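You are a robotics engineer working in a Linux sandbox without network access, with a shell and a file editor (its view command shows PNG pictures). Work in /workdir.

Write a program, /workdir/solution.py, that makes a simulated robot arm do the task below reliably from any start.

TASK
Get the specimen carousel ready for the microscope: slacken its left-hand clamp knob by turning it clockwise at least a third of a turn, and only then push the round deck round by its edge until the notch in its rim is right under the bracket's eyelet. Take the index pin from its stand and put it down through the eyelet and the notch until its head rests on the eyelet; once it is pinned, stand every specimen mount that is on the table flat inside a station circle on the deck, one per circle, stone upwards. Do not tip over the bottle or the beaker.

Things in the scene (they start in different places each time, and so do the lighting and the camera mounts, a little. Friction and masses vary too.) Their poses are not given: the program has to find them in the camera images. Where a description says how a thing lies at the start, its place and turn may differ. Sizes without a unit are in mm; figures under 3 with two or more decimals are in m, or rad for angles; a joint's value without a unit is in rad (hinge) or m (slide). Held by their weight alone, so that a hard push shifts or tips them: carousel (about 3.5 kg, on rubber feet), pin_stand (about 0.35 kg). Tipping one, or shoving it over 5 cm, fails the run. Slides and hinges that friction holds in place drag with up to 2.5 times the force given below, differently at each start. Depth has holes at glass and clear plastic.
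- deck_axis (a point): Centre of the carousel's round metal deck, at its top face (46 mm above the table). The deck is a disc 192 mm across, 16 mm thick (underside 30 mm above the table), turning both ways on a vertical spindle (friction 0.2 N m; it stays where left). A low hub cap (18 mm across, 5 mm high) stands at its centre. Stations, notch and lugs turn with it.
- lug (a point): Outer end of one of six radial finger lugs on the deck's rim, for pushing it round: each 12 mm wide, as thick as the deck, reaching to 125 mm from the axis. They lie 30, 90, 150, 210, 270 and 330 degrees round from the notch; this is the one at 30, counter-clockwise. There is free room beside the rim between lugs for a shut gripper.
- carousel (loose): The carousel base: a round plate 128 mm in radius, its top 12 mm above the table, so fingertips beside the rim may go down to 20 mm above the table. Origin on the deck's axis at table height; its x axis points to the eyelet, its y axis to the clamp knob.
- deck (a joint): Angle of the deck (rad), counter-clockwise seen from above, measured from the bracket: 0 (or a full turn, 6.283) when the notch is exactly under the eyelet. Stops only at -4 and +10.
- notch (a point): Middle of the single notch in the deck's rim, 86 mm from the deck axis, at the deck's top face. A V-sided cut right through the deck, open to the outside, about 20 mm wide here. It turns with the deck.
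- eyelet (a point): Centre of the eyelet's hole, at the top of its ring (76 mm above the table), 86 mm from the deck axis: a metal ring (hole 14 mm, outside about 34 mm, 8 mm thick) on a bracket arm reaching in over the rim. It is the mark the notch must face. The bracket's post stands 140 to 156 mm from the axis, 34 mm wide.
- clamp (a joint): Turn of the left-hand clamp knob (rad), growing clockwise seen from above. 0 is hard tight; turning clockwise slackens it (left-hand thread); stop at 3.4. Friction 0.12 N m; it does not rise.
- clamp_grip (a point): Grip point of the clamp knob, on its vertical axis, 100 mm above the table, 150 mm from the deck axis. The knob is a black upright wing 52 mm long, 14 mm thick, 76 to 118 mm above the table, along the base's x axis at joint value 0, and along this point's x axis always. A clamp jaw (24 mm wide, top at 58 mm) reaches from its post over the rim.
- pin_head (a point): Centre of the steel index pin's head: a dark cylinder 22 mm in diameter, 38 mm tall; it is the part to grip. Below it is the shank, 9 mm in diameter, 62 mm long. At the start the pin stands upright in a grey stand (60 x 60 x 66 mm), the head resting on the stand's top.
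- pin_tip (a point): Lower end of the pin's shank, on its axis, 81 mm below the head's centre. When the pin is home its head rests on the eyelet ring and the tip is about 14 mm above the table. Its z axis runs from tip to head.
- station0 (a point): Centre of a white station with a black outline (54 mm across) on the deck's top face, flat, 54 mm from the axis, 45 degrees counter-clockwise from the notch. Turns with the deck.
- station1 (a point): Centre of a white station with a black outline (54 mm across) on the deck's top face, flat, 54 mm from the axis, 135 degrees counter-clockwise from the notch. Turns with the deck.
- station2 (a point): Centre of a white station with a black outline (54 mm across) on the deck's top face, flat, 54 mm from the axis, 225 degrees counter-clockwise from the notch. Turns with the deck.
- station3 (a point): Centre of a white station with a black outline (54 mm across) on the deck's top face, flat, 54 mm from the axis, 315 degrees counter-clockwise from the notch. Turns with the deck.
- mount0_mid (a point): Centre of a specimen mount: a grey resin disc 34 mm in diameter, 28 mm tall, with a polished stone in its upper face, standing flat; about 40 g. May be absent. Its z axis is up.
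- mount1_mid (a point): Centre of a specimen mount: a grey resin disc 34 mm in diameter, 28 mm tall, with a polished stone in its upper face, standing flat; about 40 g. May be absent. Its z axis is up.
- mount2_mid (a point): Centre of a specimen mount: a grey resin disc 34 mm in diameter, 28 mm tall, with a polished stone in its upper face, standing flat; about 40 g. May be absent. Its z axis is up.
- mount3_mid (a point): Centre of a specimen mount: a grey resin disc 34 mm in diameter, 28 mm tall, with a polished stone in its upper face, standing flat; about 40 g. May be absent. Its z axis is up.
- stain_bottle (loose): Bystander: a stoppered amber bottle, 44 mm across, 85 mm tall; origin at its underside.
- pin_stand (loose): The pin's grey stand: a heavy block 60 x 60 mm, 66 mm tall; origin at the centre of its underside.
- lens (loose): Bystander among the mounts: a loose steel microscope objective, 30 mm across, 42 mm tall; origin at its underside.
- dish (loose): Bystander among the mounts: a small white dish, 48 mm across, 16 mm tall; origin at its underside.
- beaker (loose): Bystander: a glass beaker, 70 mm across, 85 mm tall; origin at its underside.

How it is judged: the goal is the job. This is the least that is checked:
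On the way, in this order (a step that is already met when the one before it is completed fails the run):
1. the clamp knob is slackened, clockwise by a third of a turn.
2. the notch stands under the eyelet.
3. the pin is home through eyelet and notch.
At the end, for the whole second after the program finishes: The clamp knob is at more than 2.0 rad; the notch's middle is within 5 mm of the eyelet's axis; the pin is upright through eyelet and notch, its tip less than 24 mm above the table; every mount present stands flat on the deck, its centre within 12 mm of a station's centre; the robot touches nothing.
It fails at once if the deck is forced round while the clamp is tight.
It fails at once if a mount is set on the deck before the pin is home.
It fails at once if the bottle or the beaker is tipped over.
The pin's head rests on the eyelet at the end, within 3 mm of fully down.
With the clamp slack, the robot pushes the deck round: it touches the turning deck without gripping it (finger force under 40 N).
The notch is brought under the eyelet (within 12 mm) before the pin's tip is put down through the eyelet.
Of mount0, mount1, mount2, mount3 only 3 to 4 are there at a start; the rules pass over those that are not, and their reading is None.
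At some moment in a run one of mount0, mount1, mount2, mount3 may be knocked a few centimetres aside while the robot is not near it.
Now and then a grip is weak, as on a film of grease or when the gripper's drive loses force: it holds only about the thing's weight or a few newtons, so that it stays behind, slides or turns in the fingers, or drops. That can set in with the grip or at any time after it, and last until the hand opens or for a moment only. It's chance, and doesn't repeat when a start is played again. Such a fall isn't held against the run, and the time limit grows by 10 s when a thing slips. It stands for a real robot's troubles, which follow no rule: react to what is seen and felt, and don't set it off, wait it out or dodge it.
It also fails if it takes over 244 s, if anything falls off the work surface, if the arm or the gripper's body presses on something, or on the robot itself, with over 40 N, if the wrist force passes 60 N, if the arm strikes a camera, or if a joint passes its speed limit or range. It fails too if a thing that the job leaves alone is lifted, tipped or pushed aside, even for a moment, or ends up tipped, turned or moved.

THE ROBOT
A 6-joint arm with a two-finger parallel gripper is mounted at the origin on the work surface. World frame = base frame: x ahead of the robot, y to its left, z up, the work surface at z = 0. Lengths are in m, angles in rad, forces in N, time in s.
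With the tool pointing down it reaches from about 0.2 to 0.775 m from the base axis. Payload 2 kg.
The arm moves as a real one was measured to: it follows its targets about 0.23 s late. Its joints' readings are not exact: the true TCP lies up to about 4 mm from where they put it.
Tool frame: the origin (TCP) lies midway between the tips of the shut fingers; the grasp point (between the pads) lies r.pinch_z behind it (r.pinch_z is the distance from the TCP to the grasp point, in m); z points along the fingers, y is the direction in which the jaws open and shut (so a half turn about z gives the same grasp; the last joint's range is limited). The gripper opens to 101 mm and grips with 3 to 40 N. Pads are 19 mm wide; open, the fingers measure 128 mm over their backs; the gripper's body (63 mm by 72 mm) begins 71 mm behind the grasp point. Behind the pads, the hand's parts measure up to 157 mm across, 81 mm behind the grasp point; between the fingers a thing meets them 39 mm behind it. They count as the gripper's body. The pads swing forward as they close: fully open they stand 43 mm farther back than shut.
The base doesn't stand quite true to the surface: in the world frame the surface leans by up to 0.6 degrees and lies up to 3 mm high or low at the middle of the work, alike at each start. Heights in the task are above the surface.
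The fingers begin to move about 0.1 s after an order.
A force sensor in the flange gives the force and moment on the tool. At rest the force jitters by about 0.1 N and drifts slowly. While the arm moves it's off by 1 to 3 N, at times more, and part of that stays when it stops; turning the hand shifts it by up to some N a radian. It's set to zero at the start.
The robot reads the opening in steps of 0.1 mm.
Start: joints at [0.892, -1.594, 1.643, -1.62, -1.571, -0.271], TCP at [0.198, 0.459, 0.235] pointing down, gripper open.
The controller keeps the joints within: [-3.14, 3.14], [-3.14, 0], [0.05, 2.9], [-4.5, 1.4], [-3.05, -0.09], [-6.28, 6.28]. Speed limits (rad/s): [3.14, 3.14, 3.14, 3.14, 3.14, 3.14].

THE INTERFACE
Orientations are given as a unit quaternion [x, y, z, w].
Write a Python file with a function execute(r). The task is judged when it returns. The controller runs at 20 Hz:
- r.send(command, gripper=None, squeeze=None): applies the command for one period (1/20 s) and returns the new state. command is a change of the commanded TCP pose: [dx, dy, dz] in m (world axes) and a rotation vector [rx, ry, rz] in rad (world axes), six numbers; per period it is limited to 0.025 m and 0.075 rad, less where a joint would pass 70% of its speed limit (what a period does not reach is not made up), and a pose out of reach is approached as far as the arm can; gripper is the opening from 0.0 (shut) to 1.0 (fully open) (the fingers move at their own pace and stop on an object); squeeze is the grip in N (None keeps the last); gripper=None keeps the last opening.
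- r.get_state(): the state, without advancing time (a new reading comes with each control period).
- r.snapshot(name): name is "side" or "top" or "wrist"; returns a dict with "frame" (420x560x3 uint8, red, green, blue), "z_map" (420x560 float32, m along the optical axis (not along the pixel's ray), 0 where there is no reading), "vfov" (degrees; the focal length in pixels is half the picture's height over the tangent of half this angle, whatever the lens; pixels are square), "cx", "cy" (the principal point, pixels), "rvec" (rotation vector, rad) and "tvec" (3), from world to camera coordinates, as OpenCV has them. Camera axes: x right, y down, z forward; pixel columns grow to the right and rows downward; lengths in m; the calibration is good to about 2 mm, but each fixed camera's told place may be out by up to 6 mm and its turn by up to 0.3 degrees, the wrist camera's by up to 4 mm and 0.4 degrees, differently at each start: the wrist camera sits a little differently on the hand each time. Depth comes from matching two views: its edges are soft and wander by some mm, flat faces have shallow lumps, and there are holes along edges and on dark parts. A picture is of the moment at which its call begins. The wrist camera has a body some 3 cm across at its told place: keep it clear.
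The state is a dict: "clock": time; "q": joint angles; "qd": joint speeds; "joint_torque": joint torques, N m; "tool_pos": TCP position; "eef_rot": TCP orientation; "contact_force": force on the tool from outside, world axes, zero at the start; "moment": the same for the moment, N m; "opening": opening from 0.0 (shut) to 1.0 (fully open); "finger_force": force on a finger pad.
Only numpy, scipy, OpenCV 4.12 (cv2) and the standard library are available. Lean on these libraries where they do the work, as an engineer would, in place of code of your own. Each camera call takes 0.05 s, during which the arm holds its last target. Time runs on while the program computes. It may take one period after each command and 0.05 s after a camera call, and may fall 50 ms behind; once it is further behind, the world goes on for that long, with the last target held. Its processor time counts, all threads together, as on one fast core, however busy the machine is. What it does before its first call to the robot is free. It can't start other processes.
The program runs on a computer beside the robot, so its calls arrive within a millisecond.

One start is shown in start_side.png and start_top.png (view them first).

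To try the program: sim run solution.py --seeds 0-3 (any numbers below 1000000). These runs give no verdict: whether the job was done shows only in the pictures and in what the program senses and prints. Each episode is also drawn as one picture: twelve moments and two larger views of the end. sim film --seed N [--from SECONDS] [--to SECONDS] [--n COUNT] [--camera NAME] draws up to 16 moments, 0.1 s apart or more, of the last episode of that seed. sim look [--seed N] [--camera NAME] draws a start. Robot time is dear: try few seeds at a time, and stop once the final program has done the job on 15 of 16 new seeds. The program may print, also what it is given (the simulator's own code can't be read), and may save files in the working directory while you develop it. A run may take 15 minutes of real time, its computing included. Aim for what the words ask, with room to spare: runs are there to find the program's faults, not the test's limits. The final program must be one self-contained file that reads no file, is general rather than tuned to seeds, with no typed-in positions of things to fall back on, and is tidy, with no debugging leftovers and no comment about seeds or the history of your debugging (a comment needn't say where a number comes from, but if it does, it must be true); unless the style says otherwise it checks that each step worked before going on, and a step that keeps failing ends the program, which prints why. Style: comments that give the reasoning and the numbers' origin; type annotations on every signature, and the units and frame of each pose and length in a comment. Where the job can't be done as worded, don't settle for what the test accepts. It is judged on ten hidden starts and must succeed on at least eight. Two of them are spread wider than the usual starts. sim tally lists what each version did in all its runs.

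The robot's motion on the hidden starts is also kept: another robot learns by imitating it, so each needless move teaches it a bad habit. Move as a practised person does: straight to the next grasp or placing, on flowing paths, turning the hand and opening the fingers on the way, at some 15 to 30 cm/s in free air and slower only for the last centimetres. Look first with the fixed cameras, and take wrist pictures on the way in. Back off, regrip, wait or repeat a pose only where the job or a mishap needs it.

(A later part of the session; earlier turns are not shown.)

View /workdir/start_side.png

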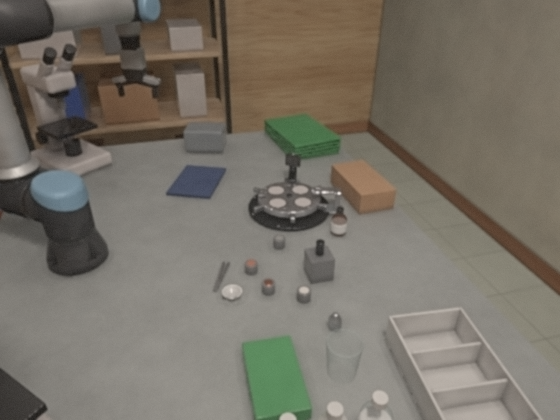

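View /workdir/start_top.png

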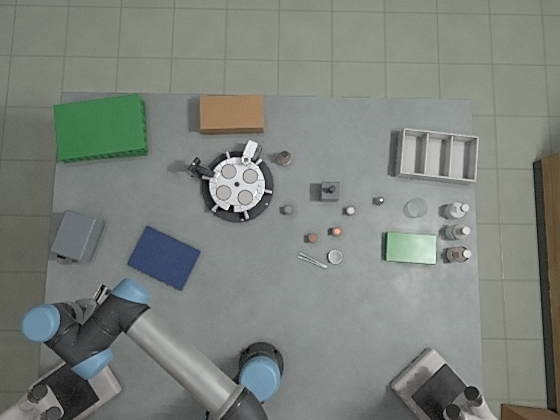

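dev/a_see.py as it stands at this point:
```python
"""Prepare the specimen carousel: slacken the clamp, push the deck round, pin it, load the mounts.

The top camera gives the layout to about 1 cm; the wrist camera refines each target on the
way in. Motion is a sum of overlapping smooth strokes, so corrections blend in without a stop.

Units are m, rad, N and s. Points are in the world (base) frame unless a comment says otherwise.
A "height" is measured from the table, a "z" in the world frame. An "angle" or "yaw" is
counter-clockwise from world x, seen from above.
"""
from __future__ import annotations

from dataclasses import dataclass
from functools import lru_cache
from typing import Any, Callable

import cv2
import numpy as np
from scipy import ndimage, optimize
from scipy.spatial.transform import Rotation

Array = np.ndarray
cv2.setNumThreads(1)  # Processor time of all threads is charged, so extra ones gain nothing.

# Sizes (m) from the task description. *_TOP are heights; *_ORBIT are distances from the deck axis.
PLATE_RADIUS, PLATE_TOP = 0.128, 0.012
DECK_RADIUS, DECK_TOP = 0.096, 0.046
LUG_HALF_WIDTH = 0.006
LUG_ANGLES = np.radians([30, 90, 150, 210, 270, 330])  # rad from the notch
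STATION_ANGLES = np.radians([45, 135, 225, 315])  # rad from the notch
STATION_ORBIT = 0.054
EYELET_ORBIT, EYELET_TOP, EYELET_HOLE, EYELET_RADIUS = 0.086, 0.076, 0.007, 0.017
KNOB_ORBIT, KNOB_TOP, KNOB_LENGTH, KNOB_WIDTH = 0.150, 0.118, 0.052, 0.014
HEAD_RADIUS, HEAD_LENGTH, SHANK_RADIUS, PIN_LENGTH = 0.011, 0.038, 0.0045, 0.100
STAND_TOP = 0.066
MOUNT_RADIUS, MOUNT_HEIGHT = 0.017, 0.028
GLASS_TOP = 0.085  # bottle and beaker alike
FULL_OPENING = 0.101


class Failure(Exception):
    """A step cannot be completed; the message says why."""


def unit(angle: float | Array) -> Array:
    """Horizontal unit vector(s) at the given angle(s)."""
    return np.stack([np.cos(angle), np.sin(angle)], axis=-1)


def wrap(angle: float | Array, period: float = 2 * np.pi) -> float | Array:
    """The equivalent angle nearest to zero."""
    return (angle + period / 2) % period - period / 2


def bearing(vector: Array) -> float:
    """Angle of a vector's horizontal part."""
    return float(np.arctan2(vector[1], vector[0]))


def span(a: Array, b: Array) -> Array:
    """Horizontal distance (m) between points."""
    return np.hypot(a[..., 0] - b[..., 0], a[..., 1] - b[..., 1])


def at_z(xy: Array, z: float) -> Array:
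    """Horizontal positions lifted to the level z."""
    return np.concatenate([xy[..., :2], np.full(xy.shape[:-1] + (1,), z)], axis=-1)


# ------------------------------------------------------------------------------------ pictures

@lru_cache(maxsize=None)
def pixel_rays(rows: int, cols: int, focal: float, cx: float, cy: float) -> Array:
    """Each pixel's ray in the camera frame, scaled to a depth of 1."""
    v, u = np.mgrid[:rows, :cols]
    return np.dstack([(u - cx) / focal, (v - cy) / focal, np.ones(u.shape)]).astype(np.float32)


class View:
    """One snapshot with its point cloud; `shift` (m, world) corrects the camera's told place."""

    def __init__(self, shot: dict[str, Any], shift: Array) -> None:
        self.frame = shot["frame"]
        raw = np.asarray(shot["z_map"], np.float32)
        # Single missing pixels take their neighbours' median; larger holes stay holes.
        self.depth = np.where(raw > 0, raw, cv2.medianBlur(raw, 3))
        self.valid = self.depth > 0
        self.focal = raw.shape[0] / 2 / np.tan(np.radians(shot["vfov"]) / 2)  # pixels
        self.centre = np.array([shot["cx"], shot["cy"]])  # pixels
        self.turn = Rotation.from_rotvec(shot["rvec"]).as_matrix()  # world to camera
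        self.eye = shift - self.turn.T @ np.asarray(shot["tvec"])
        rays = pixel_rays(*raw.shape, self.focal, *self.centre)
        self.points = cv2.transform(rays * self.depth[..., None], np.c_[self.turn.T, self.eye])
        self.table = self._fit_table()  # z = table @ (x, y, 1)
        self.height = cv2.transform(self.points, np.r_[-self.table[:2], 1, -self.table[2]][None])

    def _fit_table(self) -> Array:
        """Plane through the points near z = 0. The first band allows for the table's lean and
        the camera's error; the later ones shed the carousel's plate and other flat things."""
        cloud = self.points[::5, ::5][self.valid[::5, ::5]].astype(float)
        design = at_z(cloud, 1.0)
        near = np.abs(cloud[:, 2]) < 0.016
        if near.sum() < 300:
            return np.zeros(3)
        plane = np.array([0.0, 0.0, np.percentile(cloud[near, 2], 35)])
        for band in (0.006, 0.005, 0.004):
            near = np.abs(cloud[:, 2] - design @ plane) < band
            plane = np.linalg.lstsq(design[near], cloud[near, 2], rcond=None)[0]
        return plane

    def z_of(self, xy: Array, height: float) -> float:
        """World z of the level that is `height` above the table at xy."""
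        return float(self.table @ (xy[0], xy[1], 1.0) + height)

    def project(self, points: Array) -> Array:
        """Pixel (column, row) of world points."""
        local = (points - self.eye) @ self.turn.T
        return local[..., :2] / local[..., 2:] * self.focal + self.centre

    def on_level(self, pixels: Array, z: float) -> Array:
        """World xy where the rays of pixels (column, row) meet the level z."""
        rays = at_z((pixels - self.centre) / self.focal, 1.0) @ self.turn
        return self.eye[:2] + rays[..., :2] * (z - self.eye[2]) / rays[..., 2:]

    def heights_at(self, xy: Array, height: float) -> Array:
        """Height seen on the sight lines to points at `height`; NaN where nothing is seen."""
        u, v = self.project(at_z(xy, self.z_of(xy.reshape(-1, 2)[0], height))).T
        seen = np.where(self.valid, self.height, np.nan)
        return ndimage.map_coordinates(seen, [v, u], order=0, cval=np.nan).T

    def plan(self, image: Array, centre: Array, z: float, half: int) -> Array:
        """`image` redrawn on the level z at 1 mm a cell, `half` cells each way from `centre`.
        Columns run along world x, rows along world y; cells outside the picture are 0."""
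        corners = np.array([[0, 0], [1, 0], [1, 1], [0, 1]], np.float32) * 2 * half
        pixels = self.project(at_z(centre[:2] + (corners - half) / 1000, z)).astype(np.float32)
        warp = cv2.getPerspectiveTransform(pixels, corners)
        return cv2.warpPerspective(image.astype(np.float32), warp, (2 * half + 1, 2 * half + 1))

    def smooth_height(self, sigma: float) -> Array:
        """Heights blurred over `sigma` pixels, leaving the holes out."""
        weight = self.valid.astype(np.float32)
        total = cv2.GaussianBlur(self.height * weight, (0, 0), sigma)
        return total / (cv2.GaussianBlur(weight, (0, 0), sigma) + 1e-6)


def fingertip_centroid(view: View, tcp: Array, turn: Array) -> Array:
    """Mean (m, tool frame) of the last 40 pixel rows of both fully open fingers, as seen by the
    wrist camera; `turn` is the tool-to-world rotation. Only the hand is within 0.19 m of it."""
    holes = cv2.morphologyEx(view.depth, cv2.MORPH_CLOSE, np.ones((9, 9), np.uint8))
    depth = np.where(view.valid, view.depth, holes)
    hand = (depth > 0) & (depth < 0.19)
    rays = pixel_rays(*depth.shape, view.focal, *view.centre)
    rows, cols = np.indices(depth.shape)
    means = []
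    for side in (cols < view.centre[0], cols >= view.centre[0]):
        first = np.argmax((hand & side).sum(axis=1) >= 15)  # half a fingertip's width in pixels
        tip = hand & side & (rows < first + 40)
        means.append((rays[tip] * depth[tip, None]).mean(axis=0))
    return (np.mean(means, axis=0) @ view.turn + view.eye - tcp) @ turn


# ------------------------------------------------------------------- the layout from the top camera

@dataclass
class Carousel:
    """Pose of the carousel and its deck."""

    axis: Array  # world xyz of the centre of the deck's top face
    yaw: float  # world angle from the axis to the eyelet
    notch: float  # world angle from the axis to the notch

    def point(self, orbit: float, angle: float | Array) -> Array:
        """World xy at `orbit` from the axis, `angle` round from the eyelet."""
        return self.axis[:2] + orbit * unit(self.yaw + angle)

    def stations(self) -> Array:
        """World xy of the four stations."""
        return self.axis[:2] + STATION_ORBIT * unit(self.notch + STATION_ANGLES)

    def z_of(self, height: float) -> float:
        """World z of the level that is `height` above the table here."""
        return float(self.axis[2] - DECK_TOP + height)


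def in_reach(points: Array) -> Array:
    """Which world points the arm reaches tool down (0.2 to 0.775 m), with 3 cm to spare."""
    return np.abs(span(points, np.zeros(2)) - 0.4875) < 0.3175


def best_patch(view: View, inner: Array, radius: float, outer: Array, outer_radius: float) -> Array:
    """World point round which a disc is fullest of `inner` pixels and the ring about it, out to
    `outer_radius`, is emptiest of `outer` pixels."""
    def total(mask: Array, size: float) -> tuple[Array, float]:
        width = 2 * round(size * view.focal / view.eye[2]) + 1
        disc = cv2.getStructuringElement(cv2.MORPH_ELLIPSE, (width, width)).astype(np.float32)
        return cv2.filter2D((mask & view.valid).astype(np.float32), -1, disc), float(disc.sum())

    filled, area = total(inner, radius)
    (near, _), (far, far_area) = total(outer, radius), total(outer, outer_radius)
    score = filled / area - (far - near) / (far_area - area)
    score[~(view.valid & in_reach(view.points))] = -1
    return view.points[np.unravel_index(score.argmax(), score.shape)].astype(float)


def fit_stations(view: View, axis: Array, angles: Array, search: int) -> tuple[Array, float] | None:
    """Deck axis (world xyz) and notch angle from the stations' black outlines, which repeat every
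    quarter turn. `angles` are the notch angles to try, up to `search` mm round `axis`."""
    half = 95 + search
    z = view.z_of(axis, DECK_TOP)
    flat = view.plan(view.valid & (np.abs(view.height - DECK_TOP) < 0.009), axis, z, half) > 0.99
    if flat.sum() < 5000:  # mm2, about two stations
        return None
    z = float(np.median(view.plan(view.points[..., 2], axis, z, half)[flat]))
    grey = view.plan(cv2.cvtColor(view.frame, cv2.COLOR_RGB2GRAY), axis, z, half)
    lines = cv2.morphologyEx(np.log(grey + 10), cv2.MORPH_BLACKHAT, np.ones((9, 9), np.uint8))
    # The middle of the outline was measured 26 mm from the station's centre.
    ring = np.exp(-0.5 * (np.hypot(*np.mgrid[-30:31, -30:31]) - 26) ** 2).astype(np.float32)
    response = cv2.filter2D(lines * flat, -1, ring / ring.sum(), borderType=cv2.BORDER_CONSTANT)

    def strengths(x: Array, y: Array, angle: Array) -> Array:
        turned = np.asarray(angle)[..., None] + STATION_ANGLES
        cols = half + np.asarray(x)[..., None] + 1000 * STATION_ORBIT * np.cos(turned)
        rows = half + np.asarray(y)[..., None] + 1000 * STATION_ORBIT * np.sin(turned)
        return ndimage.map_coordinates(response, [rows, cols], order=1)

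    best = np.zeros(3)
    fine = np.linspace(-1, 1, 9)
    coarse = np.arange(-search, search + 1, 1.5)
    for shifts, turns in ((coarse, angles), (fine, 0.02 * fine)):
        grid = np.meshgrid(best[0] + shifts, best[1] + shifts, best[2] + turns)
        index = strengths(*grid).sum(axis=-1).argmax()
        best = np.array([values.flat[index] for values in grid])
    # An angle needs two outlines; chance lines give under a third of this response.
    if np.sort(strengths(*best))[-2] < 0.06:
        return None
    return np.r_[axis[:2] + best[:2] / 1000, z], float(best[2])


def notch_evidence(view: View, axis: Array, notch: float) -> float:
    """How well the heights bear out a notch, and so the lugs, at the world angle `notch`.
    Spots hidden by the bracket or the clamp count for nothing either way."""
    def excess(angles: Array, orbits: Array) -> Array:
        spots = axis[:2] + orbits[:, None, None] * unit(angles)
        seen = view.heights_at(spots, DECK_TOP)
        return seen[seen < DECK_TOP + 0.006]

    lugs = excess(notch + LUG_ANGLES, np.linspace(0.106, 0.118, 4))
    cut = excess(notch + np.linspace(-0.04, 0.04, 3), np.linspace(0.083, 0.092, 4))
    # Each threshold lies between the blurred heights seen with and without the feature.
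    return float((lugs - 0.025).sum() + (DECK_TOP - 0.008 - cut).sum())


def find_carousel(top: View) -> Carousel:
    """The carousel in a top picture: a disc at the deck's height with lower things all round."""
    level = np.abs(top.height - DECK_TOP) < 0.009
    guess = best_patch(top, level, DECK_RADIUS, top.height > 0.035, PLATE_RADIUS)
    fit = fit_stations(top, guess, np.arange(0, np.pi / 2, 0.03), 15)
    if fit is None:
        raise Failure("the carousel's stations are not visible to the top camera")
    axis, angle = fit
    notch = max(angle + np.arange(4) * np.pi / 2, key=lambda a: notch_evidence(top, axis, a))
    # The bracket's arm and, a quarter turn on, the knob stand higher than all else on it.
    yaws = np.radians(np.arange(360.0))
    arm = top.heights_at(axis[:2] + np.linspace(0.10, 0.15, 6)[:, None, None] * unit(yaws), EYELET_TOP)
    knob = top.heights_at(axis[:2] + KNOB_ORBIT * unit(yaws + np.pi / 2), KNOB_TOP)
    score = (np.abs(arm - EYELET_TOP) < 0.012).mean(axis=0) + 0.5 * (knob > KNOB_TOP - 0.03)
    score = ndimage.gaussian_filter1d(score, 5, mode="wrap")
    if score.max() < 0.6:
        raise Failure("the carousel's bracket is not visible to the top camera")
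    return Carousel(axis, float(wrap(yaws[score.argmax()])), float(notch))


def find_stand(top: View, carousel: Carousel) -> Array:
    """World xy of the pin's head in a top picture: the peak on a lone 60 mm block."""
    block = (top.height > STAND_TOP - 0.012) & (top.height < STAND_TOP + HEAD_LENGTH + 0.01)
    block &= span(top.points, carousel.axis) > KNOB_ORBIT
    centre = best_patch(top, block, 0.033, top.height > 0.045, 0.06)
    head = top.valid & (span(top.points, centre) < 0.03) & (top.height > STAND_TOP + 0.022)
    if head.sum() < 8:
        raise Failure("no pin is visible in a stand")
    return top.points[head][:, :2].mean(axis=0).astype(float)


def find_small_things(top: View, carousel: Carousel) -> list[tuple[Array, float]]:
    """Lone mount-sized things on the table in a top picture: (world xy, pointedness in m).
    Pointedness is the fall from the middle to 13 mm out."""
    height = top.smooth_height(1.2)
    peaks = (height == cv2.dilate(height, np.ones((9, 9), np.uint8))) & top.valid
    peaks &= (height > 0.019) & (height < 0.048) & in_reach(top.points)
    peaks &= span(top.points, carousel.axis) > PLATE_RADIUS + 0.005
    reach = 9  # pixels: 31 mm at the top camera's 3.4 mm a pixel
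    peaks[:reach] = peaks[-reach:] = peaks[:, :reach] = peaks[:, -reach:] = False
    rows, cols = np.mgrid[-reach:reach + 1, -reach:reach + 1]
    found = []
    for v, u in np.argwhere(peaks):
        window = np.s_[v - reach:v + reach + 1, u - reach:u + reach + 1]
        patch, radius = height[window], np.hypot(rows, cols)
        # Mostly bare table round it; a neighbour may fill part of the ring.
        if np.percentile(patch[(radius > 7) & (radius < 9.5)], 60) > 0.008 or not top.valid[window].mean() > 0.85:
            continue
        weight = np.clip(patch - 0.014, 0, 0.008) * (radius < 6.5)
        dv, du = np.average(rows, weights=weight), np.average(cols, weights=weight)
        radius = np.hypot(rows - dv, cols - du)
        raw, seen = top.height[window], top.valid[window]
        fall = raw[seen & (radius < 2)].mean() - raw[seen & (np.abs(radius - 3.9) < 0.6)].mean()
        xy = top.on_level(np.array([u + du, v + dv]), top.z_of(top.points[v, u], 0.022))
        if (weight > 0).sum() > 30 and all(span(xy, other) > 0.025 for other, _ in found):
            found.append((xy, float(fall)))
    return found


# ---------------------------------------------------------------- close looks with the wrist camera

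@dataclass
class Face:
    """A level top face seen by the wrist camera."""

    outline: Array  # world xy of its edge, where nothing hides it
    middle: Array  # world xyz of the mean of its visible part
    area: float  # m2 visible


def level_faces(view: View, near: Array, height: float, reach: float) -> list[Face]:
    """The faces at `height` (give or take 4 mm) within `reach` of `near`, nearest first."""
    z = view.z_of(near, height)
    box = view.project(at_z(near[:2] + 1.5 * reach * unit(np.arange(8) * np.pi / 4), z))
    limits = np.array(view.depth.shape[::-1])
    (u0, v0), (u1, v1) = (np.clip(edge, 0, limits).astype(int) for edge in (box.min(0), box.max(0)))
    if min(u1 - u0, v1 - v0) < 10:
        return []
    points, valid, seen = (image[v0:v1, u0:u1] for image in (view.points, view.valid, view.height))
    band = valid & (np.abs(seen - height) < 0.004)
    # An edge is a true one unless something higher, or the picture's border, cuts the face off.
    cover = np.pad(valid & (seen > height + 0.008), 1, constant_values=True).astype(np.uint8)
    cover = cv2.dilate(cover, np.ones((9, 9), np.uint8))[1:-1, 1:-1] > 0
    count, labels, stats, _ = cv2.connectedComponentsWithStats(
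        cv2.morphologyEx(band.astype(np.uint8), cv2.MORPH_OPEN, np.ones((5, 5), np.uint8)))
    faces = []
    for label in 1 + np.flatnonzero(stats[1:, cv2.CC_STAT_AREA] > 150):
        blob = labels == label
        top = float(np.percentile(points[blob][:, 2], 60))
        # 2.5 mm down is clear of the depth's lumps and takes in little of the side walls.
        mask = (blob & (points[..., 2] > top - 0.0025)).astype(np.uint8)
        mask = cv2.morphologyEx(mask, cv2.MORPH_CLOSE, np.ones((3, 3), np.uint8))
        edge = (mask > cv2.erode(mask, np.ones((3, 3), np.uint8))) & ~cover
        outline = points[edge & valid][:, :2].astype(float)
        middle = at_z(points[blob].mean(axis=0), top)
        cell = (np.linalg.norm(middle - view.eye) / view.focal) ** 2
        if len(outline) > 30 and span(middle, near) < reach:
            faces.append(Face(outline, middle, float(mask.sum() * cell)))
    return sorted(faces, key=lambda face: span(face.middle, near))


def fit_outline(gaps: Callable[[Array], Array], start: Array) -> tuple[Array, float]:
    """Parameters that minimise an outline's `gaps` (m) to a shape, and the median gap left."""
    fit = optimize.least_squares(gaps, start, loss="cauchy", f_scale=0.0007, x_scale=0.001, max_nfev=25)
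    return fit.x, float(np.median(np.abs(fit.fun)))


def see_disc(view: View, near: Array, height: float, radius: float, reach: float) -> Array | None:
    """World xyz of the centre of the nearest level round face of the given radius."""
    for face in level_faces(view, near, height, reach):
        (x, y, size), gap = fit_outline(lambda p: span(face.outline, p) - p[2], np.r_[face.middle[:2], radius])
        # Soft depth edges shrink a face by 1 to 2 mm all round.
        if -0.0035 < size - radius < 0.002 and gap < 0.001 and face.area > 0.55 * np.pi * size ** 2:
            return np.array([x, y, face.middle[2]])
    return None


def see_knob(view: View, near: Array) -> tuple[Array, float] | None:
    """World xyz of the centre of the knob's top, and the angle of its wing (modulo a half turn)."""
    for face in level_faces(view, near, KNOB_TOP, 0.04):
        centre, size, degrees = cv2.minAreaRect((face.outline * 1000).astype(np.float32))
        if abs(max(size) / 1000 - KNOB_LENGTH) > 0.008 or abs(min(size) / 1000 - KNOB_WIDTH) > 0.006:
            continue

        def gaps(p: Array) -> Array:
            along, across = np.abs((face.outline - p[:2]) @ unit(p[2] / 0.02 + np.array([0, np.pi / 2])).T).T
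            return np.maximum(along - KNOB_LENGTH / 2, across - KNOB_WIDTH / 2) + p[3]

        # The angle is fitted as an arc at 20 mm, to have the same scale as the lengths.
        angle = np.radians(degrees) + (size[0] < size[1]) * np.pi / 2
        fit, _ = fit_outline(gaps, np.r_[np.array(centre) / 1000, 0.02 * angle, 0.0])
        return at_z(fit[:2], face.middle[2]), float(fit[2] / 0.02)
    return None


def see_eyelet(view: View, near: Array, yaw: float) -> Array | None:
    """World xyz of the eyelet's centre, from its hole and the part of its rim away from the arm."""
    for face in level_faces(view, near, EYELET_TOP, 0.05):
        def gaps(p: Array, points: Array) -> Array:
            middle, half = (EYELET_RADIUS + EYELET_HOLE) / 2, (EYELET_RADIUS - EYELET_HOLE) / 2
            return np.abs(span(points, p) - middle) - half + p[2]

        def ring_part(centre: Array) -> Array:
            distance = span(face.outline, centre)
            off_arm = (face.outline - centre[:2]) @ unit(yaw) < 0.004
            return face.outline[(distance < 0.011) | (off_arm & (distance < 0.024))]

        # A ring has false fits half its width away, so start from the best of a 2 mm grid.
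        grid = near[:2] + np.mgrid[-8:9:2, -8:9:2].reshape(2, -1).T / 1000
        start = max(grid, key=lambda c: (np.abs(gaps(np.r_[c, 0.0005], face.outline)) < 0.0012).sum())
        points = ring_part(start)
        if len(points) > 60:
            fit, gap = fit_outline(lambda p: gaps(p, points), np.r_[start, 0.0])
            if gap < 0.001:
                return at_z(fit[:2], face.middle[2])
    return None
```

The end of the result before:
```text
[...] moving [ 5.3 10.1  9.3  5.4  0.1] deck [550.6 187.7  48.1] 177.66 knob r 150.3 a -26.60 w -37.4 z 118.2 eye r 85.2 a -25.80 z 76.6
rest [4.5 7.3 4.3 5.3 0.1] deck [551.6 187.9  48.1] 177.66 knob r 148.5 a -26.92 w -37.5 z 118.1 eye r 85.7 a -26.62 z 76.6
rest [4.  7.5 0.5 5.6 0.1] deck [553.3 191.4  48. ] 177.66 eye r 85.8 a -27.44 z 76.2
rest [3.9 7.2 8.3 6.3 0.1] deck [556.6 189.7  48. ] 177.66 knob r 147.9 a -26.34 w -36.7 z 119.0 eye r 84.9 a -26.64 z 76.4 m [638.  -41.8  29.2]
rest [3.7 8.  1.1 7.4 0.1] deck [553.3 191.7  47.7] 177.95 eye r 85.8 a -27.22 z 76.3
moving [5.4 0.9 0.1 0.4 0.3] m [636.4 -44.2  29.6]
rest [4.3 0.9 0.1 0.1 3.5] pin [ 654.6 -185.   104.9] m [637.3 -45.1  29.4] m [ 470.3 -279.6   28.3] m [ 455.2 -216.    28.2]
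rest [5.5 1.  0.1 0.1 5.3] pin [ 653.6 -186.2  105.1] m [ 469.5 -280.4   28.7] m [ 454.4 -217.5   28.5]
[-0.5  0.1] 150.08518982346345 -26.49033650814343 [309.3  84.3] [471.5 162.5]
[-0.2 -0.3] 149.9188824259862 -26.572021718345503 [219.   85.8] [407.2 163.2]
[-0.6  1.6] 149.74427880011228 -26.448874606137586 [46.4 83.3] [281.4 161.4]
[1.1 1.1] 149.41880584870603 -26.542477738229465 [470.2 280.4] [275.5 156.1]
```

```bash
cd /workdir; python3 - <<'E'
s=open('dev/a_see.py').read()
s=s.replace("""        return at_z(fit[:2], face.middle[2]), float(fit[2] / 0.02)
""","""        # The bright 10 mm cap on the knob's axis is sharper than any depth edge.
        grey = view.plan(cv2.cvtColor(view.frame, cv2.COLOR_RGB2GRAY), fit, face.middle[2], 12)
        radius = np.hypot(*np.mgrid[-8:9, -8:9])
        cap, surround = np.exp(-0.5 * (radius / 4) ** 4), np.exp(-0.5 * (radius / 5.6) ** 4)
        match = cv2.filter2D(grey, -1, cap / cap.sum() - surround / surround.sum())
        offsets = np.mgrid[-30:31, -30:31].reshape(2, -1) / 10  # mm
        dy, dx = offsets[:, ndimage.map_coordinates(match, offsets + 12).argmax()]
        return at_z(fit[:2] + (dx / 1000, dy / 1000), face.middle[2]), float(fit[2] / 0.02)
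""")
s=s.replace('''class Failure(Exception):
    """A step cannot be completed; the message says why."""
''','''class Failure(Exception):
    """The job cannot be completed; the message says why."""


class Mishap(Exception):
    """One try at a step went wrong; another may succeed."""
''')
open('dev/a_see.py','w').write(s)
E
cat > dev/b_move.py <<'E'


# -------------------------------------------------------------------------------------- motion

PERIOD = 0.05  # s
TRAVEL_SPEED = 0.28  # m/s in free air
LIFT_SPEED = 0.22  # m/s up and down in free air
CLOSE_SPEED = 0.08  # m/s over the last centimetres
TURN_SPEED = 1.3  # rad/s; the controller cuts a command above 1.5
YAW_LIMIT = 4.9  # rad; the last joint is at base angle - yaw, and must stay within 6.28
BUMP_FORCE = 30.0  # N; half of what the wrist may bear

# Mean of the fingertips' pixels (m, tool frame) for a wrist camera that sits where it is told:
# the average over many starts, confirmed by viewing the deck from opposite sides.
FINGERTIP_CENTROID = np.array([0.0069, -0.0004, -0.0528])


def profile(time: float, ramp: float = 0.35) -> Array:
    """Progress from 0 to 1, a sample per period, of a move that would take `time` at top speed.
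    It speeds up and slows down along half cosines; a short move never reaches top speed."""
    ramp = min(ramp, max(np.sqrt(time * ramp), 0.1))
    total = max(time, ramp) + ramp
    t = (np.arange(np.ceil(total / PERIOD)) + 0.5) / np.ceil(total / PERIOD) * total
    speed = 1 - np.cos(np.pi * np.minimum(np.minimum(t, total - t) / ramp, 1))
    return np.r_[0, np.cumsum(speed)] / speed.sum()


def hand_turn(yaw: float, pitch: float) -> Rotation:
    """Tool-to-world rotation. At pitch 0 the tool points down with its x axis, the camera's
    side, along `yaw`; a positive pitch swings the fingertips towards that side."""
    return Rotation.from_euler("ZXY", [yaw, np.pi, pitch])


def setback(width: float) -> float:
    """How far (m) the fingertips stand behind the TCP at an opening (m). They swing on 55 mm
    links 3.3 degrees off the tool axis, which gives the stated 43 mm at full opening."""
    link, rest = 0.055, np.radians(3.3)
    return float(link * (np.cos(rest) - np.sqrt(1 - (np.sin(rest) + width / 2 / link) ** 2)))


class Arm:
    """Streams queued strokes to the robot. A pose is (x, y, z, yaw, pitch) of the TCP."""

    def __init__(self, robot: Any) -> None:
        self.robot = robot
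        self.state = robot.get_state()
        self.pose = np.r_[self.tcp, bearing(self.turn[:, 0]), 0.0]  # as last commanded
        self.queue = np.zeros((0, 5))  # change of pose in each coming period
        self.width_order, self.squeeze = FULL_OPENING, 10.0  # m, N
        self.held_width = 0.0  # m; the fingers closing further than this means the load is gone
        self.camera_shift = np.zeros(3)  # m, tool frame
        self.camera_shift = FINGERTIP_CENTROID - fingertip_centroid(self.look(), self.tcp, self.turn)

    @property
    def tcp(self) -> Array:
        """World xyz of the TCP as the joints read."""
        return np.asarray(self.state["tool_pos"])

    @property
    def turn(self) -> Array:
        """Tool-to-world rotation matrix as the joints read."""
        return Rotation.from_quat(self.state["eef_rot"]).as_matrix()

    @property
    def force(self) -> Array:
        """Force on the tool (N, world axes)."""
        return np.asarray(self.state["contact_force"])

    @property
    def width(self) -> float:
        """Opening of the fingers (m)."""
        return float(self.state["opening"]) * FULL_OPENING

    @property
    def goal(self) -> Array:
        """The pose at the end of the queue."""
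        return self.pose + self.queue.sum(axis=0)

    def look(self) -> View:
        """A wrist picture, corrected for how the camera sits on the hand."""
        self.state = self.robot.get_state()
        return View(self.robot.snapshot("wrist"), self.turn @ self.camera_shift)

    def add(self, path: Array, start: int) -> None:
        """Lay a path of poses over the queue, beginning `start` periods from now."""
        steps, start = np.diff(path, axis=0), max(start, 0)
        missing = max(start + len(steps) - len(self.queue), 0)
        self.queue = np.vstack([self.queue, np.zeros((missing, 5))])
        self.queue[start:start + len(steps)] += steps

    def stroke(self, change: Array, speed: float, start: int = 0) -> int:
        """Queue a straight change of pose; returns the period in which it ends."""
        time = max(np.linalg.norm(change[:3]) / speed, np.linalg.norm(change[3:]) / TURN_SPEED)
        progress = profile(time)
        self.add(np.outer(progress, change), start)
        return max(start, 0) + len(progress) - 1

    def go_z(self, z: float, speed: float, not_before: int = 0) -> None:
        """Queue a vertical move to z that takes over as the queued moves fade out."""
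        self.stroke(np.array([0, 0, z - self.goal[2], 0, 0]), speed, max(len(self.queue) - 6, not_before))

    def steer(self, xy: Array, yaw: float | None = None) -> int:
        """Blend a sideways correction into the moves under way; returns the period from which
        less than 2 mm of it is left, counting the fingers' swing about the TCP."""
        change = np.r_[xy[:2] - self.goal[:2], 0, 0 if yaw is None else yaw - self.goal[3], 0]
        end = self.stroke(change, LIFT_SPEED)
        return end - 2 if np.linalg.norm(change[:2]) + 0.04 * abs(change[3]) > 0.004 else 0

    def hop(self, goal: Array, travel_z: float) -> None:
        """Queue up, across at `travel_z` and down to the pose `goal` as one rounded move. All but
        4 mm at each end of the crossing is made less than 18 mm below `travel_z`."""
        here, start = self.goal, max(len(self.queue) - 3, 0)
        travel_z = max(travel_z, goal[2])
        rise, fall = max(travel_z - here[2], 0.0), travel_z - goal[2]
        across = goal - here
        across[2] = min(travel_z - here[2], 0.0)
        up, down = profile(rise / LIFT_SPEED) * rise, profile(fall / LIFT_SPEED) * fall
        over = profile(max(np.linalg.norm(across[:3]) / TRAVEL_SPEED, np.linalg.norm(across[3:]) / TURN_SPEED))
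        moved = over * (np.linalg.norm(across[:2]) + 0.04 * np.linalg.norm(across[3:]))
        over_start = max(np.searchsorted(up, rise - 0.018) - np.searchsorted(moved, 0.004), 0)
        down_start = over_start + np.searchsorted(moved, moved[-1] - 0.004) - np.searchsorted(down, 0.018)
        vertical = np.array([0, 0, 1, 0, 0])
        self.add(np.outer(up, vertical), start)
        self.add(np.outer(over, across), start + over_start)
        self.add(np.outer(-down, vertical), start + max(down_start, len(up) - 4))

    def brake(self) -> None:
        """Replace the queue by a stop within a quarter of a second."""
        self.queue = self.queue[:5] * np.linspace(0.85, 0.15, 5)[:len(self.queue), None]

    def recoil(self) -> None:
        """After a contact, take the command straight back to where the lagging arm is."""
        back = np.r_[self.tcp - self.pose[:3], 0, 0]
        count = int(np.linalg.norm(back) / 0.02) + 1  # the controller takes 25 mm a period
        self.queue = np.tile(back / count, (count, 1))
        while len(self.queue):
            self._send()

    def _send(self) -> None:
        step, self.queue = self.queue[:1].sum(axis=0), self.queue[1:]
        spin = (hand_turn(*(self.pose + step)[3:]) * hand_turn(*self.pose[3:]).inv()).as_rotvec()
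        self.pose = self.pose + step
        self.state = self.robot.send(np.r_[step[:3], spin], self.width_order / FULL_OPENING, self.squeeze)

    def tick(self) -> None:
        """One control period, watching for a collision and for the loss of what is held."""
        self._send()
        if np.linalg.norm(self.force) > BUMP_FORCE:
            self.recoil()
            raise Mishap("the hand bumped into something")
        if self.width < self.held_width:
            self.held_width = 0.0
            self.brake()
            raise Mishap("the load slipped out of the fingers")

    def run(self, until: Callable[[], bool]) -> None:
        """Play the queue until a condition holds, which it must 1.5 s after the queue's end."""
        idle = 0
        while not until():
            idle += not len(self.queue)
            if idle > 1.5 / PERIOD:
                self.recoil()
                raise Mishap("the arm did not get where it was sent")
            self.tick()

    def swing_left(self) -> float:
        """Angle (rad) between the hand's present orientation and the goal's."""
        return float((hand_turn(*self.goal[3:]).inv() * Rotation.from_quat(self.state["eef_rot"])).magnitude())

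    def arrived(self, within: float) -> bool:
        """Whether the queue is spent and the fingers are within a distance (m) of their goal."""
        return not len(self.queue) and np.linalg.norm(self.tcp - self.pose[:3]) + 0.03 * self.swing_left() < within

    def come_over(self, within: float = 0.02) -> None:
        """Play the queue until the hand is nearly over its goal, and so has it in view."""
        self.run(lambda: span(self.tcp, self.goal) < within and self.swing_left() < 0.25)

    def lower(self, limit: float) -> bool:
        """Play the queue to its end, unless an upward force of `limit` (N) is met; says if it was."""
        rest = self.force[2]

        def touched() -> bool:
            return self.force[2] - rest > limit

        self.run(lambda: touched() or self.arrived(0.001))
        if not touched():
            return False
        self.recoil()
        return True

    def set_fingers(self, width: float, squeeze: float = 10.0) -> None:
        """Order an opening (m), to be reached while the arm moves on."""
        self.width_order, self.squeeze, self.held_width = width, squeeze, 0.0

    def grasp(self, width: float, squeeze: float) -> None:
        """Close on a thing `width` (m) wide, and keep watch on it from then on."""
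        self.set_fingers(0.0, squeeze)
        widths = [self.width]
        # The fingers start 0.1 s late, so standing still counts only from the fifth period.
        while len(widths) < 5 or (widths[-3] - widths[-1] > 0.0003 and len(widths) < 40):
            self.tick()
            widths.append(self.width)
        if abs(self.width - width) > 0.004:
            raise Mishap(f"the fingers closed to {self.width * 1000:.0f} mm, not {width * 1000:.0f} mm")
        self.held_width = width - 0.006

    def release(self, width: float) -> None:
        """Open to `width` (m), returning as soon as the pads are clear."""
        clear = min(self.width + 0.005, width - 0.001)
        self.set_fingers(width, self.squeeze)
        self.run(lambda: self.width > clear)


# ----------------------------------------------------------------------------------- obstacles
# An obstacle is a row (x, y, height): a thin post standing on the table.

def posts(xy: Array, radius: float, height: float) -> Array:
    """Obstacles that outline upright cylinders of one size at each xy."""
    rim = radius * unit(np.linspace(0, 2 * np.pi, 8 + int(radius * 600), endpoint=False))
    return at_z((np.reshape(xy, (-1, 1, 2)) + np.vstack([rim, [0, 0]])).reshape(-1, 2), height)


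def seen_obstacles(top: View) -> Array:
    """Whatever the top camera shows standing on the table, the arm apart."""
    height = top.smooth_height(1.0)
    arm = cv2.dilate((top.valid & (top.height > 0.16)).astype(np.uint8), np.ones((11, 11), np.uint8)) > 0
    # 7 mm is just above the depth's lumps; blur takes up to 6 mm off a narrow thing's height.
    solid = top.valid & ~arm & (height > 0.007)
    glass = cv2.morphologyEx((~top.valid & ~arm).astype(np.uint8), cv2.MORPH_OPEN, np.ones((4, 4), np.uint8))
    return np.vstack([np.c_[top.points[solid][:, :2], height[solid] + 0.006],
                      at_z(top.on_level(np.argwhere(glass)[:, ::-1], GLASS_TOP), GLASS_TOP)])


def low_obstacles(view: View) -> Array:
    """Low things in a wrist picture, such as the dish, which the top camera barely shows.
    Pixels next to anything tall, the fingers included, have blurred depth and are left out."""
    tall = cv2.dilate((~view.valid | (view.height > 0.055)).astype(np.uint8), np.ones((9, 9), np.uint8)) > 0
    low = (~tall & (view.height > 0.006))[::4, ::4]
    return np.c_[view.points[::4, ::4][low][:, :2], view.height[::4, ::4][low]]


def carousel_obstacles(carousel: Carousel) -> Array:
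    """The carousel with its notch under the eyelet and its knob at any angle."""
    def spoke(inner: float, outer: float, angle: float) -> Array:
        return np.array([carousel.point(orbit, angle) for orbit in np.linspace(inner, outer, 6)])

    return np.vstack([posts(carousel.axis[:2], PLATE_RADIUS, PLATE_TOP),
                      posts(carousel.axis[:2], DECK_RADIUS, DECK_TOP),
                      *(posts(spoke(0.1, 0.119, angle), LUG_HALF_WIDTH, DECK_TOP) for angle in LUG_ANGLES),
                      posts(spoke(EYELET_ORBIT, 0.15, 0.0), EYELET_RADIUS, EYELET_TOP),
                      posts(spoke(0.09, 0.14, np.pi / 2), 0.012, 0.058),
                      posts(carousel.point(KNOB_ORBIT, np.pi / 2), KNOB_LENGTH / 2, KNOB_TOP)])


def hand_room(obstacles: Array, xy: Array, height: float, width: float, yaws: Array) -> Array:
    """For each yaw, the sideways gap (m, at most 0.02) between obstacles and the hand, tool down
    with its TCP at xy and `height`, opened to `width`."""
    back = setback(width)
    # Fingers, knuckles, links and body as the wrist camera's depth shows them:
    # (half size along tool x, half size along tool y, distance above the TCP).
    parts = ((0.011, width / 2 + 0.014, 0.0), (0.011, width / 2 + 0.020, back + 0.031),
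             (0.013, width / 2 + 0.030, back + 0.043), (0.033, 0.037, 0.086))
    near = obstacles[span(obstacles, xy) < width / 2 + 0.055]
    room = np.full(len(yaws), 0.02)
    for half_x, half_y, above in parts:
        offsets = near[near[:, 2] > height + above - 0.004, :2] - xy[:2]
        if len(offsets):
            dx = np.abs(offsets @ unit(yaws).T) - half_x
            dy = np.abs(offsets @ unit(yaws + np.pi / 2).T) - half_y
            gap = np.hypot(np.maximum(dx, 0), np.maximum(dy, 0)) + np.minimum(np.maximum(dx, dy), 0)
            room = np.minimum(room, gap.min(axis=0))
    return room


def tallest_on_way(obstacles: Array, start: Array, end: Array) -> float:
    """Height that the fingertips must clear between two points: anything within their 45 mm
    reach, or 30 mm less for things that only the wider, higher links come near."""
    way = end[:2] - start[:2]
    along = np.clip((obstacles[:, :2] - start[:2]) @ way / (way @ way + 1e-9), 0, 1)
    aside = span(obstacles, start[:2] + along[:, None] * way)
    return float(max(obstacles[aside < 0.05, 2].max(initial=0), obstacles[aside < 0.08, 2].max(initial=0) - 0.03))
E
cat > dev/c_job.py <<'E'


# ------------------------------------------------------------------------------------- the job

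YAWS = np.arange(-YAW_LIMIT, YAW_LIMIT, np.pi / 36)  # the hand's yaws to choose from
SLACK_TURN = 2.45  # rad: a third of a turn and 20 degrees to spare
PUSH_ORBIT = 0.114  # m: the rim's 96 mm, half the shut fingers' 27 mm, and 4.5 mm of air
PUSH_OFFSET = LUG_HALF_WIDTH + 0.0095  # m from a lug's middle to the TCP: half a pad's width more
PUSH_SECTOR = np.radians([120, 334])  # from the eyelet; leaves the hand 8 mm from knob and bracket
PIN_GRIP = 0.028  # m from the top of the pin's head down to the TCP
PIN_OPENING, MOUNT_OPENING = 0.042, 0.052  # m: 9 to 10 mm of air on each side
MOUNT_GRIP = 0.023  # m from a mount's top down to the TCP; the fingertips end 9 mm above its base
POINTED = 0.0135  # m; pointedness was measured at 2 to 11 mm for mounts, 16 to 22 mm for the lens


def turning_cost(room: Array, turn: Array) -> Array:
    """Rates a hand yaw: each mm of room short of 12 mm is as bad as 0.3 rad of turning."""
    return np.abs(turn) + 300 * np.maximum(0.012 - room, 0)


class Job:
    """What is known of the scene, and the steps of the task."""

    def __init__(self, robot: Any) -> None:
        self.robot = robot
        top = View(robot.snapshot("top"), np.zeros(3))
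        self.arm = Arm(robot)
        self.carousel = find_carousel(top)
        self.stand = find_stand(top, self.carousel)  # world xy
        self.mounts = [xy for xy, pointed in find_small_things(top, self.carousel) if pointed < POINTED]
        self.loaded: list[int] = []  # stations that carry a mount
        self.pin = self.stand.copy()  # world xy where the pin stands
        self.pin_top = STAND_TOP + HEAD_LENGTH  # its height
        self.slack_yaw: float | None = None  # world angle of the knob's wing once it is slack
        self.top_shift = np.zeros(3)  # m, world: brings the top camera in line with the wrist camera
        # Things that will move, or are known exactly, are kept apart from the rest of the scene.
        scenery = seen_obstacles(top)
        keep = span(scenery, self.carousel.axis) > PLATE_RADIUS + 0.008
        for xy, radius in [(self.carousel.point(KNOB_ORBIT, np.pi / 2), 0.04), (self.carousel.point(0.14, 0), 0.03),
                           *((mount, 0.028) for mount in self.mounts)]:
            keep &= span(scenery, xy) > radius
        on_stand = span(scenery, self.stand) < 0.045
        scenery[on_stand, 2] = np.minimum(scenery[on_stand, 2], STAND_TOP)
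        self.scenery = scenery[keep & (span(scenery, np.zeros(2)) < 0.95)]

    # -- shared by all steps

    def obstacles(self) -> Array:
        """Everything that stands on the table now."""
        return np.vstack([self.scenery, carousel_obstacles(self.carousel),
                          posts(self.pin, HEAD_RADIUS, self.pin_top),
                          posts(np.array(self.mounts), MOUNT_RADIUS, MOUNT_HEIGHT),
                          posts(self.carousel.stations()[self.loaded], MOUNT_RADIUS, DECK_TOP + MOUNT_HEIGHT)])

    def travel(self, xy: Array, z: float, yaw: float, hang: float = 0.0) -> None:
        """Queue a hop over whatever is in the way, with a load that hangs `hang` below the TCP."""
        tallest = tallest_on_way(self.obstacles(), self.arm.goal, xy)
        self.arm.hop(np.r_[xy[:2], z, yaw, 0.0], self.carousel.z_of(tallest) + hang + 0.032)

    def sight(self, measure: Callable[[View], Any], what: str) -> Any:
        """The first result of `measure` on wrist pictures taken as the hand moves in."""
        for _ in range(4):
            result = measure(self.arm.look())
            if result is not None:
                return result
            for _ in range(3):
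                self.arm.tick()
        raise Mishap(f"the wrist camera did not find {what}")

    def see_deck(self, view: View) -> Array | None:
        """Update the deck's axis and notch from a wrist picture; returns how far the axis moved."""
        carousel = self.carousel
        fit = fit_stations(view, carousel.axis, carousel.notch + np.arange(-0.21, 0.22, 0.03), 18)
        if fit is None:
            return None
        moved = fit[0] - carousel.axis
        carousel.axis, carousel.notch = fit
        return moved

    def repeat(self, step: Callable[[], None], name: str, tries: int) -> None:
        """Run a step until it goes through without a mishap."""
        for _ in range(tries):
            try:
                return step()
            except Mishap as mishap:
                print(f"{name}: {mishap}")
        raise Failure(f"{name} failed {tries} times")

    # -- the clamp

    def slacken_clamp(self) -> None:
        """Turn the knob clockwise by SLACK_TURN, and see that it went."""
        arm, carousel = self.arm, self.carousel
        knob = carousel.point(KNOB_ORBIT, np.pi / 2)
        if arm.width < 0.03:
            arm.release(0.04)
        arm.set_fingers(0.04)
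        # From 60 mm above the knob the camera takes in the deck as well.
        self.travel(knob, carousel.z_of(KNOB_TOP + 0.06), carousel.yaw)
        arm.go_z(carousel.z_of(KNOB_TOP + 0.015), CLOSE_SPEED * 1.5)
        arm.come_over(0.04)

        def measure(view: View) -> tuple[Array, float] | None:
            seen = see_knob(view, knob)
            moved = self.see_deck(view) if seen else None
            if moved is None:
                return None
            if self.slack_yaw is None:
                self.register(moved)
            return seen

        top, wing = self.sight(measure, "the clamp knob")
        carousel.yaw = bearing(top - carousel.axis) - np.pi / 2
        if self.slack_yaw is None:
            self.slack_yaw = carousel.yaw + wrap(wing - carousel.yaw, np.pi) - SLACK_TURN
        turn = (wing - self.slack_yaw) % np.pi
        yaw = arm.goal[3] + wrap(wing - arm.goal[3], np.pi)
        arm.go_z(top[2] - 0.028, CLOSE_SPEED, arm.steer(top, yaw))
        arm.run(lambda: arm.arrived(0.003))
        rest = arm.force[:2]
        arm.grasp(KNOB_WIDTH, 38.0)
        arm.add(np.outer(profile(turn / 1.2), [0, 0, 0, -turn, 0]), 0)
        while not arm.arrived(0.0015):
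            # Give way to side loads beyond the sensor's drift, so as not to shove the carousel.
            load = arm.force[:2] - rest
            excess = load * max(1 - 6.0 / (np.linalg.norm(load) + 1e-9), 0)
            if len(arm.queue):
                arm.queue[0, :2] += np.clip(1e-5 * excess, -0.0003, 0.0003)
            arm.tick()
        arm.release(0.034)
        arm.go_z(top[2] + 0.035, LIFT_SPEED)
        arm.run(lambda: arm.tcp[2] > top[2] - 0.012)
        print("knob top", top, "wing", wing, "yaw", carousel.yaw, "t", arm.state["clock"])  #DBG

    def register(self, moved: Array) -> None:
        """Shift all that the top camera saw by its error at the carousel."""
        shift = at_z(moved, 0.0)
        self.top_shift += shift
        self.scenery += shift
        self.stand, self.pin = self.stand + shift[:2], self.pin + shift[:2]
        self.mounts = [mount + shift[:2] for mount in self.mounts]

    # -- the deck

    def plan_push(self) -> tuple[float, float, float]:
        """The quickest single push that brings the notch to the eyelet: the lug's angle from the
        notch, the turn, and the hand's yaw from the lug's direction."""
        carousel, here = self.carousel, self.arm.goal
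        error = wrap(carousel.notch - carousel.yaw)
        plans = []
        for turn in (-error, 2 * np.pi * np.sign(error) - error):
            for lug in LUG_ANGLES:
                end = lug - np.sign(turn) * PUSH_OFFSET / PUSH_ORBIT
                start = end - turn - np.sign(turn) * 0.007 / PUSH_ORBIT
                if min(start, end) < PUSH_SECTOR[0] or max(start, end) > PUSH_SECTOR[1]:
                    continue
                for side in np.pi / 2 + np.pi * np.arange(-4, 3):
                    last = carousel.yaw + lug + side
                    if max(abs(last), abs(last - turn)) > YAW_LIMIT:
                        continue
                    time = abs(turn) + max(span(here, carousel.point(PUSH_ORBIT, start)) / TRAVEL_SPEED,
                                           abs(last - turn - here[3]) / TURN_SPEED)
                    time += max(span(self.pin, carousel.point(PUSH_ORBIT, end)) / TRAVEL_SPEED,
                                (abs(wrap(last - carousel.yaw - np.pi)) - 1.2) / TURN_SPEED)
                    plans.append((time, lug, turn, side))
        return min(plans)[1:]

    def push_deck(self) -> None:
        """Push a lug round with the side of the shut fingers until the notch is under the eyelet."""
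        arm, carousel = self.arm, self.carousel
        lug, turn, side = self.plan_push()
        way = np.sign(turn)

        def poses(remaining: Array) -> Array:
            """Hand poses, flat against the lug, when the deck still has `remaining` to turn."""
            angle = carousel.yaw + lug - remaining
            xy = carousel.axis[:2] + PUSH_ORBIT * unit(angle) - way * PUSH_OFFSET * unit(angle + np.pi / 2)
            # With the tips 31 mm up they cover the lug, and the hand's body is above the knob.
            return np.c_[at_z(xy, carousel.z_of(0.031)), angle + side, np.zeros(len(xy))]

        run_up = way * 0.007 / PUSH_ORBIT
        start = poses(np.array([turn + run_up]))[0]
        self.travel(start, carousel.z_of(DECK_TOP + 0.03), start[3])
        arm.run(lambda: arm.tcp[2] > carousel.z_of(KNOB_TOP + 0.005) or span(arm.tcp, start) < 0.03)
        arm.set_fingers(0.0, 5.0)
        arm.come_over()
        self.see_deck(arm.look())
        turn += wrap(carousel.yaw - carousel.notch - turn)
        path = poses((turn + run_up) * (1 - profile(abs(turn + run_up) / 1.1, 0.55)))
        print("push", np.degrees([lug, turn, side]), carousel, arm.state["clock"])  #DBG
        arm.go_z(path[0, 2], CLOSE_SPEED * 1.25, arm.steer(path[0], path[0, 3]))
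        arm.run(lambda: len(arm.queue) < 3)
        arm.add(path, len(arm.queue))
        arm.run(lambda: arm.arrived(0.0006))
        carousel.notch = carousel.yaw
        arm.add(poses(run_up * profile(0.1) / 2), 0)

    # -- the pin

    def go_to_pin(self) -> None:
        """Set off for the pin, checking the notch from above on the way."""
        arm, carousel = self.arm, self.carousel
        # The yaw is kept for the insertion, where the camera must be on the deck's side.
        room = hand_room(self.scenery[span(self.scenery, self.stand) > 0.05], self.pin,
                         self.pin_top - PIN_GRIP, PIN_OPENING, YAWS)
        cost = turning_cost(room, YAWS - arm.goal[3]) + 5 * (np.abs(wrap(YAWS - carousel.yaw - np.pi)) > 1.2)
        self.travel(self.pin, carousel.z_of(self.pin_top + 0.025), YAWS[cost.argmin()])

    def align_deck(self) -> None:
        """Push the deck round, and see on leaving for the pin that the notch is in place."""
        arm, carousel = self.arm, self.carousel
        self.push_deck()
        self.go_to_pin()
        arm.run(lambda: arm.tcp[2] > carousel.z_of(0.10))
        arm.set_fingers(PIN_OPENING)
        print("moved", self.sight(self.see_deck, "the deck"))
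        error = EYELET_ORBIT * abs(wrap(carousel.notch - carousel.yaw))
        print("notch err deg", np.degrees(wrap(carousel.notch - carousel.yaw)), arm.state["clock"])  #DBG
        if error > 0.0025:
            arm.brake()
            raise Mishap(f"the notch is {error * 1000:.0f} mm from the eyelet")

    def pin_deck(self) -> None:
        arm, carousel = self.arm, self.carousel
        arm.come_over()
        head = self.sight(lambda view: see_disc(view, self.pin, self.pin_top, HEAD_RADIUS, 0.03), "the pin")
        arm.go_z(head[2] - PIN_GRIP, CLOSE_SPEED, arm.steer(head))
        arm.run(lambda: arm.arrived(0.003))
        arm.grasp(2 * HEAD_RADIUS, 20.0)
        self.pin_top = 0.0
        hang = PIN_LENGTH - PIN_GRIP
        self.travel(carousel.point(EYELET_ORBIT, 0), carousel.z_of(EYELET_TOP + 0.03) + hang, arm.goal[3], hang)
        arm.come_over()
        print("moved", self.sight(self.see_deck, "the deck"))
        print("notch err deg", np.degrees(wrap(carousel.notch - carousel.yaw)), arm.state["clock"])  #DBG
        eyelet = carousel.point(EYELET_ORBIT, 0)
        ring = carousel.z_of(EYELET_TOP)
        arm.go_z(ring + hang + 0.005, CLOSE_SPEED, arm.steer(eyelet))
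        arm.go_z(ring + hang - 0.006, 0.03)
        arm.go_z(ring + HEAD_LENGTH - PIN_GRIP + 0.005, CLOSE_SPEED * 1.25)
        arm.go_z(ring + HEAD_LENGTH - PIN_GRIP - 0.002, 0.02)
        touched = arm.lower(4.0)
        print("pin", touched, arm.tcp[2] - (ring + HEAD_LENGTH - PIN_GRIP), arm.state["clock"])  #DBG
        arm.release(PIN_OPENING)
        self.pin, self.pin_top = eyelet, EYELET_TOP + HEAD_LENGTH

    # -- the mounts

    def load_mount(self) -> None:
        arm, carousel = self.arm, self.carousel
        index = int(np.argmin([span(m, carousel.axis) for m in self.mounts]))
        xy = self.mounts.pop(index)
        obstacles = self.obstacles()
        room = hand_room(obstacles, xy, MOUNT_HEIGHT - MOUNT_GRIP, MOUNT_OPENING, YAWS)
        yaw = YAWS[turning_cost(room, YAWS - arm.goal[3]).argmin()]
        self.travel(xy, carousel.z_of(0.06), yaw)
        arm.run(lambda: span(arm.tcp, xy) < 0.1)
        arm.set_fingers(MOUNT_OPENING)
        arm.come_over()
        top = self.sight(lambda view: see_disc(view, xy, MOUNT_HEIGHT, MOUNT_RADIUS, 0.06), "the mount")
        print("mount", xy, top, room.max(), arm.state["clock"])  #DBG
        arm.go_z(top[2] - MOUNT_GRIP, CLOSE_SPEED, arm.steer(top))
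        arm.run(lambda: arm.arrived(0.003))
        arm.grasp(2 * MOUNT_RADIUS, 20.0)
        options = []
        for station in set(range(4)) - set(self.loaded):
            room = hand_room(obstacles, carousel.stations()[station], DECK_TOP + MOUNT_HEIGHT - MOUNT_GRIP, 0.046, YAWS)
            cost = turning_cost(room, YAWS - yaw)
            options.append((cost.min() - 10 * span(xy, carousel.stations()[station]), station, YAWS[cost.argmin()]))
        _, station, yaw = min(options)
        hang = MOUNT_HEIGHT - MOUNT_GRIP
        self.travel(carousel.stations()[station], carousel.axis[2] + hang + 0.02, yaw, hang)
        arm.come_over()
        arm.look()
        arm.go_z(carousel.axis[2] + hang + 0.0005, 0.05)
        print("touch", arm.lower(5.0), arm.tcp[2] - carousel.axis[2] - hang)
        self.robot.snapshot("top")
        arm.release(0.046)
        self.loaded.append(station)


def execute(r: Any) -> None:
    """Do the whole job."""
    try:
        job = Job(r)
        job.repeat(job.slacken_clamp, "slackening the clamp", 3)
        job.repeat(job.align_deck, "turning the deck", 4)
        job.repeat(job.pin_deck, "pinning the deck", 1)
        while job.mounts:
            job.repeat(job.load_mount, "loading a mount", 1)
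        job.arm.go_z(0.2, LIFT_SPEED)
        job.arm.run(lambda: job.arm.arrived(0.003))
        job.arm.look()
    except Failure as failure:
        print(f"Stopped: {failure}")
E
cat > dev/rec.py <<'E'


import pickle as _p, time as _t
_execute=execute
class _Rec:
    def __init__(s,r): s.r=r; s.D=[]; s.L=[]; s.pinch_z=r.pinch_z; s.hook=None
    def get_state(s): return s.r.get_state()
    def send(s,c,gripper=None,squeeze=None):
        if s.hook: c,gripper,squeeze=s.hook(s,c,gripper,squeeze)
        st=s.r.send(c,gripper,squeeze); s.L.append((np.array(c),gripper,st)); return st
    def snapshot(s,n):
        st=s.r.get_state(); d=s.r.snapshot(n); s.D.append(dict(d,state=st,name=n)); return d
def execute(r):
    np.set_printoptions(precision=4,suppress=True,linewidth=200)
    q=_Rec(r); q.hook=globals().get('_hook'); n='/workdir/data/r_%d.pkl'%(_t.time_ns()//1000%10**11)
    try: _execute(q)
    finally:
        print(n,'end',r.get_state()['clock']); _p.dump((q.D,q.L),open(n,'wb'))
E
cat dev/a_see.py dev/b_move.py dev/c_job.py dev/rec.py > dev/run.py; sim run dev/run.py --seeds 2
```

```text
seed 2: ran (44.2 s, 0.05 s of it while the program computed)
  peaks (forces smoothed over 0.04 s; joint_speed as a share of its limit): {'wrist_N': 41.15, 'joint_speed': 0.44}
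  printed:
    knob top [0.6205 0.3236 0.1205] wing 2.4943584886293118 yaw -0.466480532897551 t 7.1
    push [ 330.      155.6101 -270.    ] Carousel(axis=array([0.5528, 0.1892, 0.0481]), yaw=-0.466480532897551, notch=3.100796326794897) 8.2
    moved [ 0.001  -0.001  -0.0005]
    notch err deg 0.0 13.65
    moved [0.0008 0.0013 0.0001]
    notch err deg -0.2864788975654055 18.55
    pin True 0.0006459995225399084 20.75
    mount [ 0.6322 -0.0439] [ 0.638  -0.0453  0.0299] 0.02 22.25
    touch False 0.001371826709188003
    mount [ 0.4517 -0.2203] [ 0.4548 -0.2193  0.0288] 0.02 29.65
    touch True 0.0014010775666008397
    mount [ 0.4684 -0.2815] [ 0.4704 -0.2833  0.0287] 0.02 37.9
    touch True 0.00709620444904251
    loading a mount: the hand bumped into something
    Stopped: loading a mount failed 1 times
    /workdir/data/r_15281850800.pkl end 42.85
seed 2 drawn, picture: /workdir/pics/film_14_2.png
1 run
```

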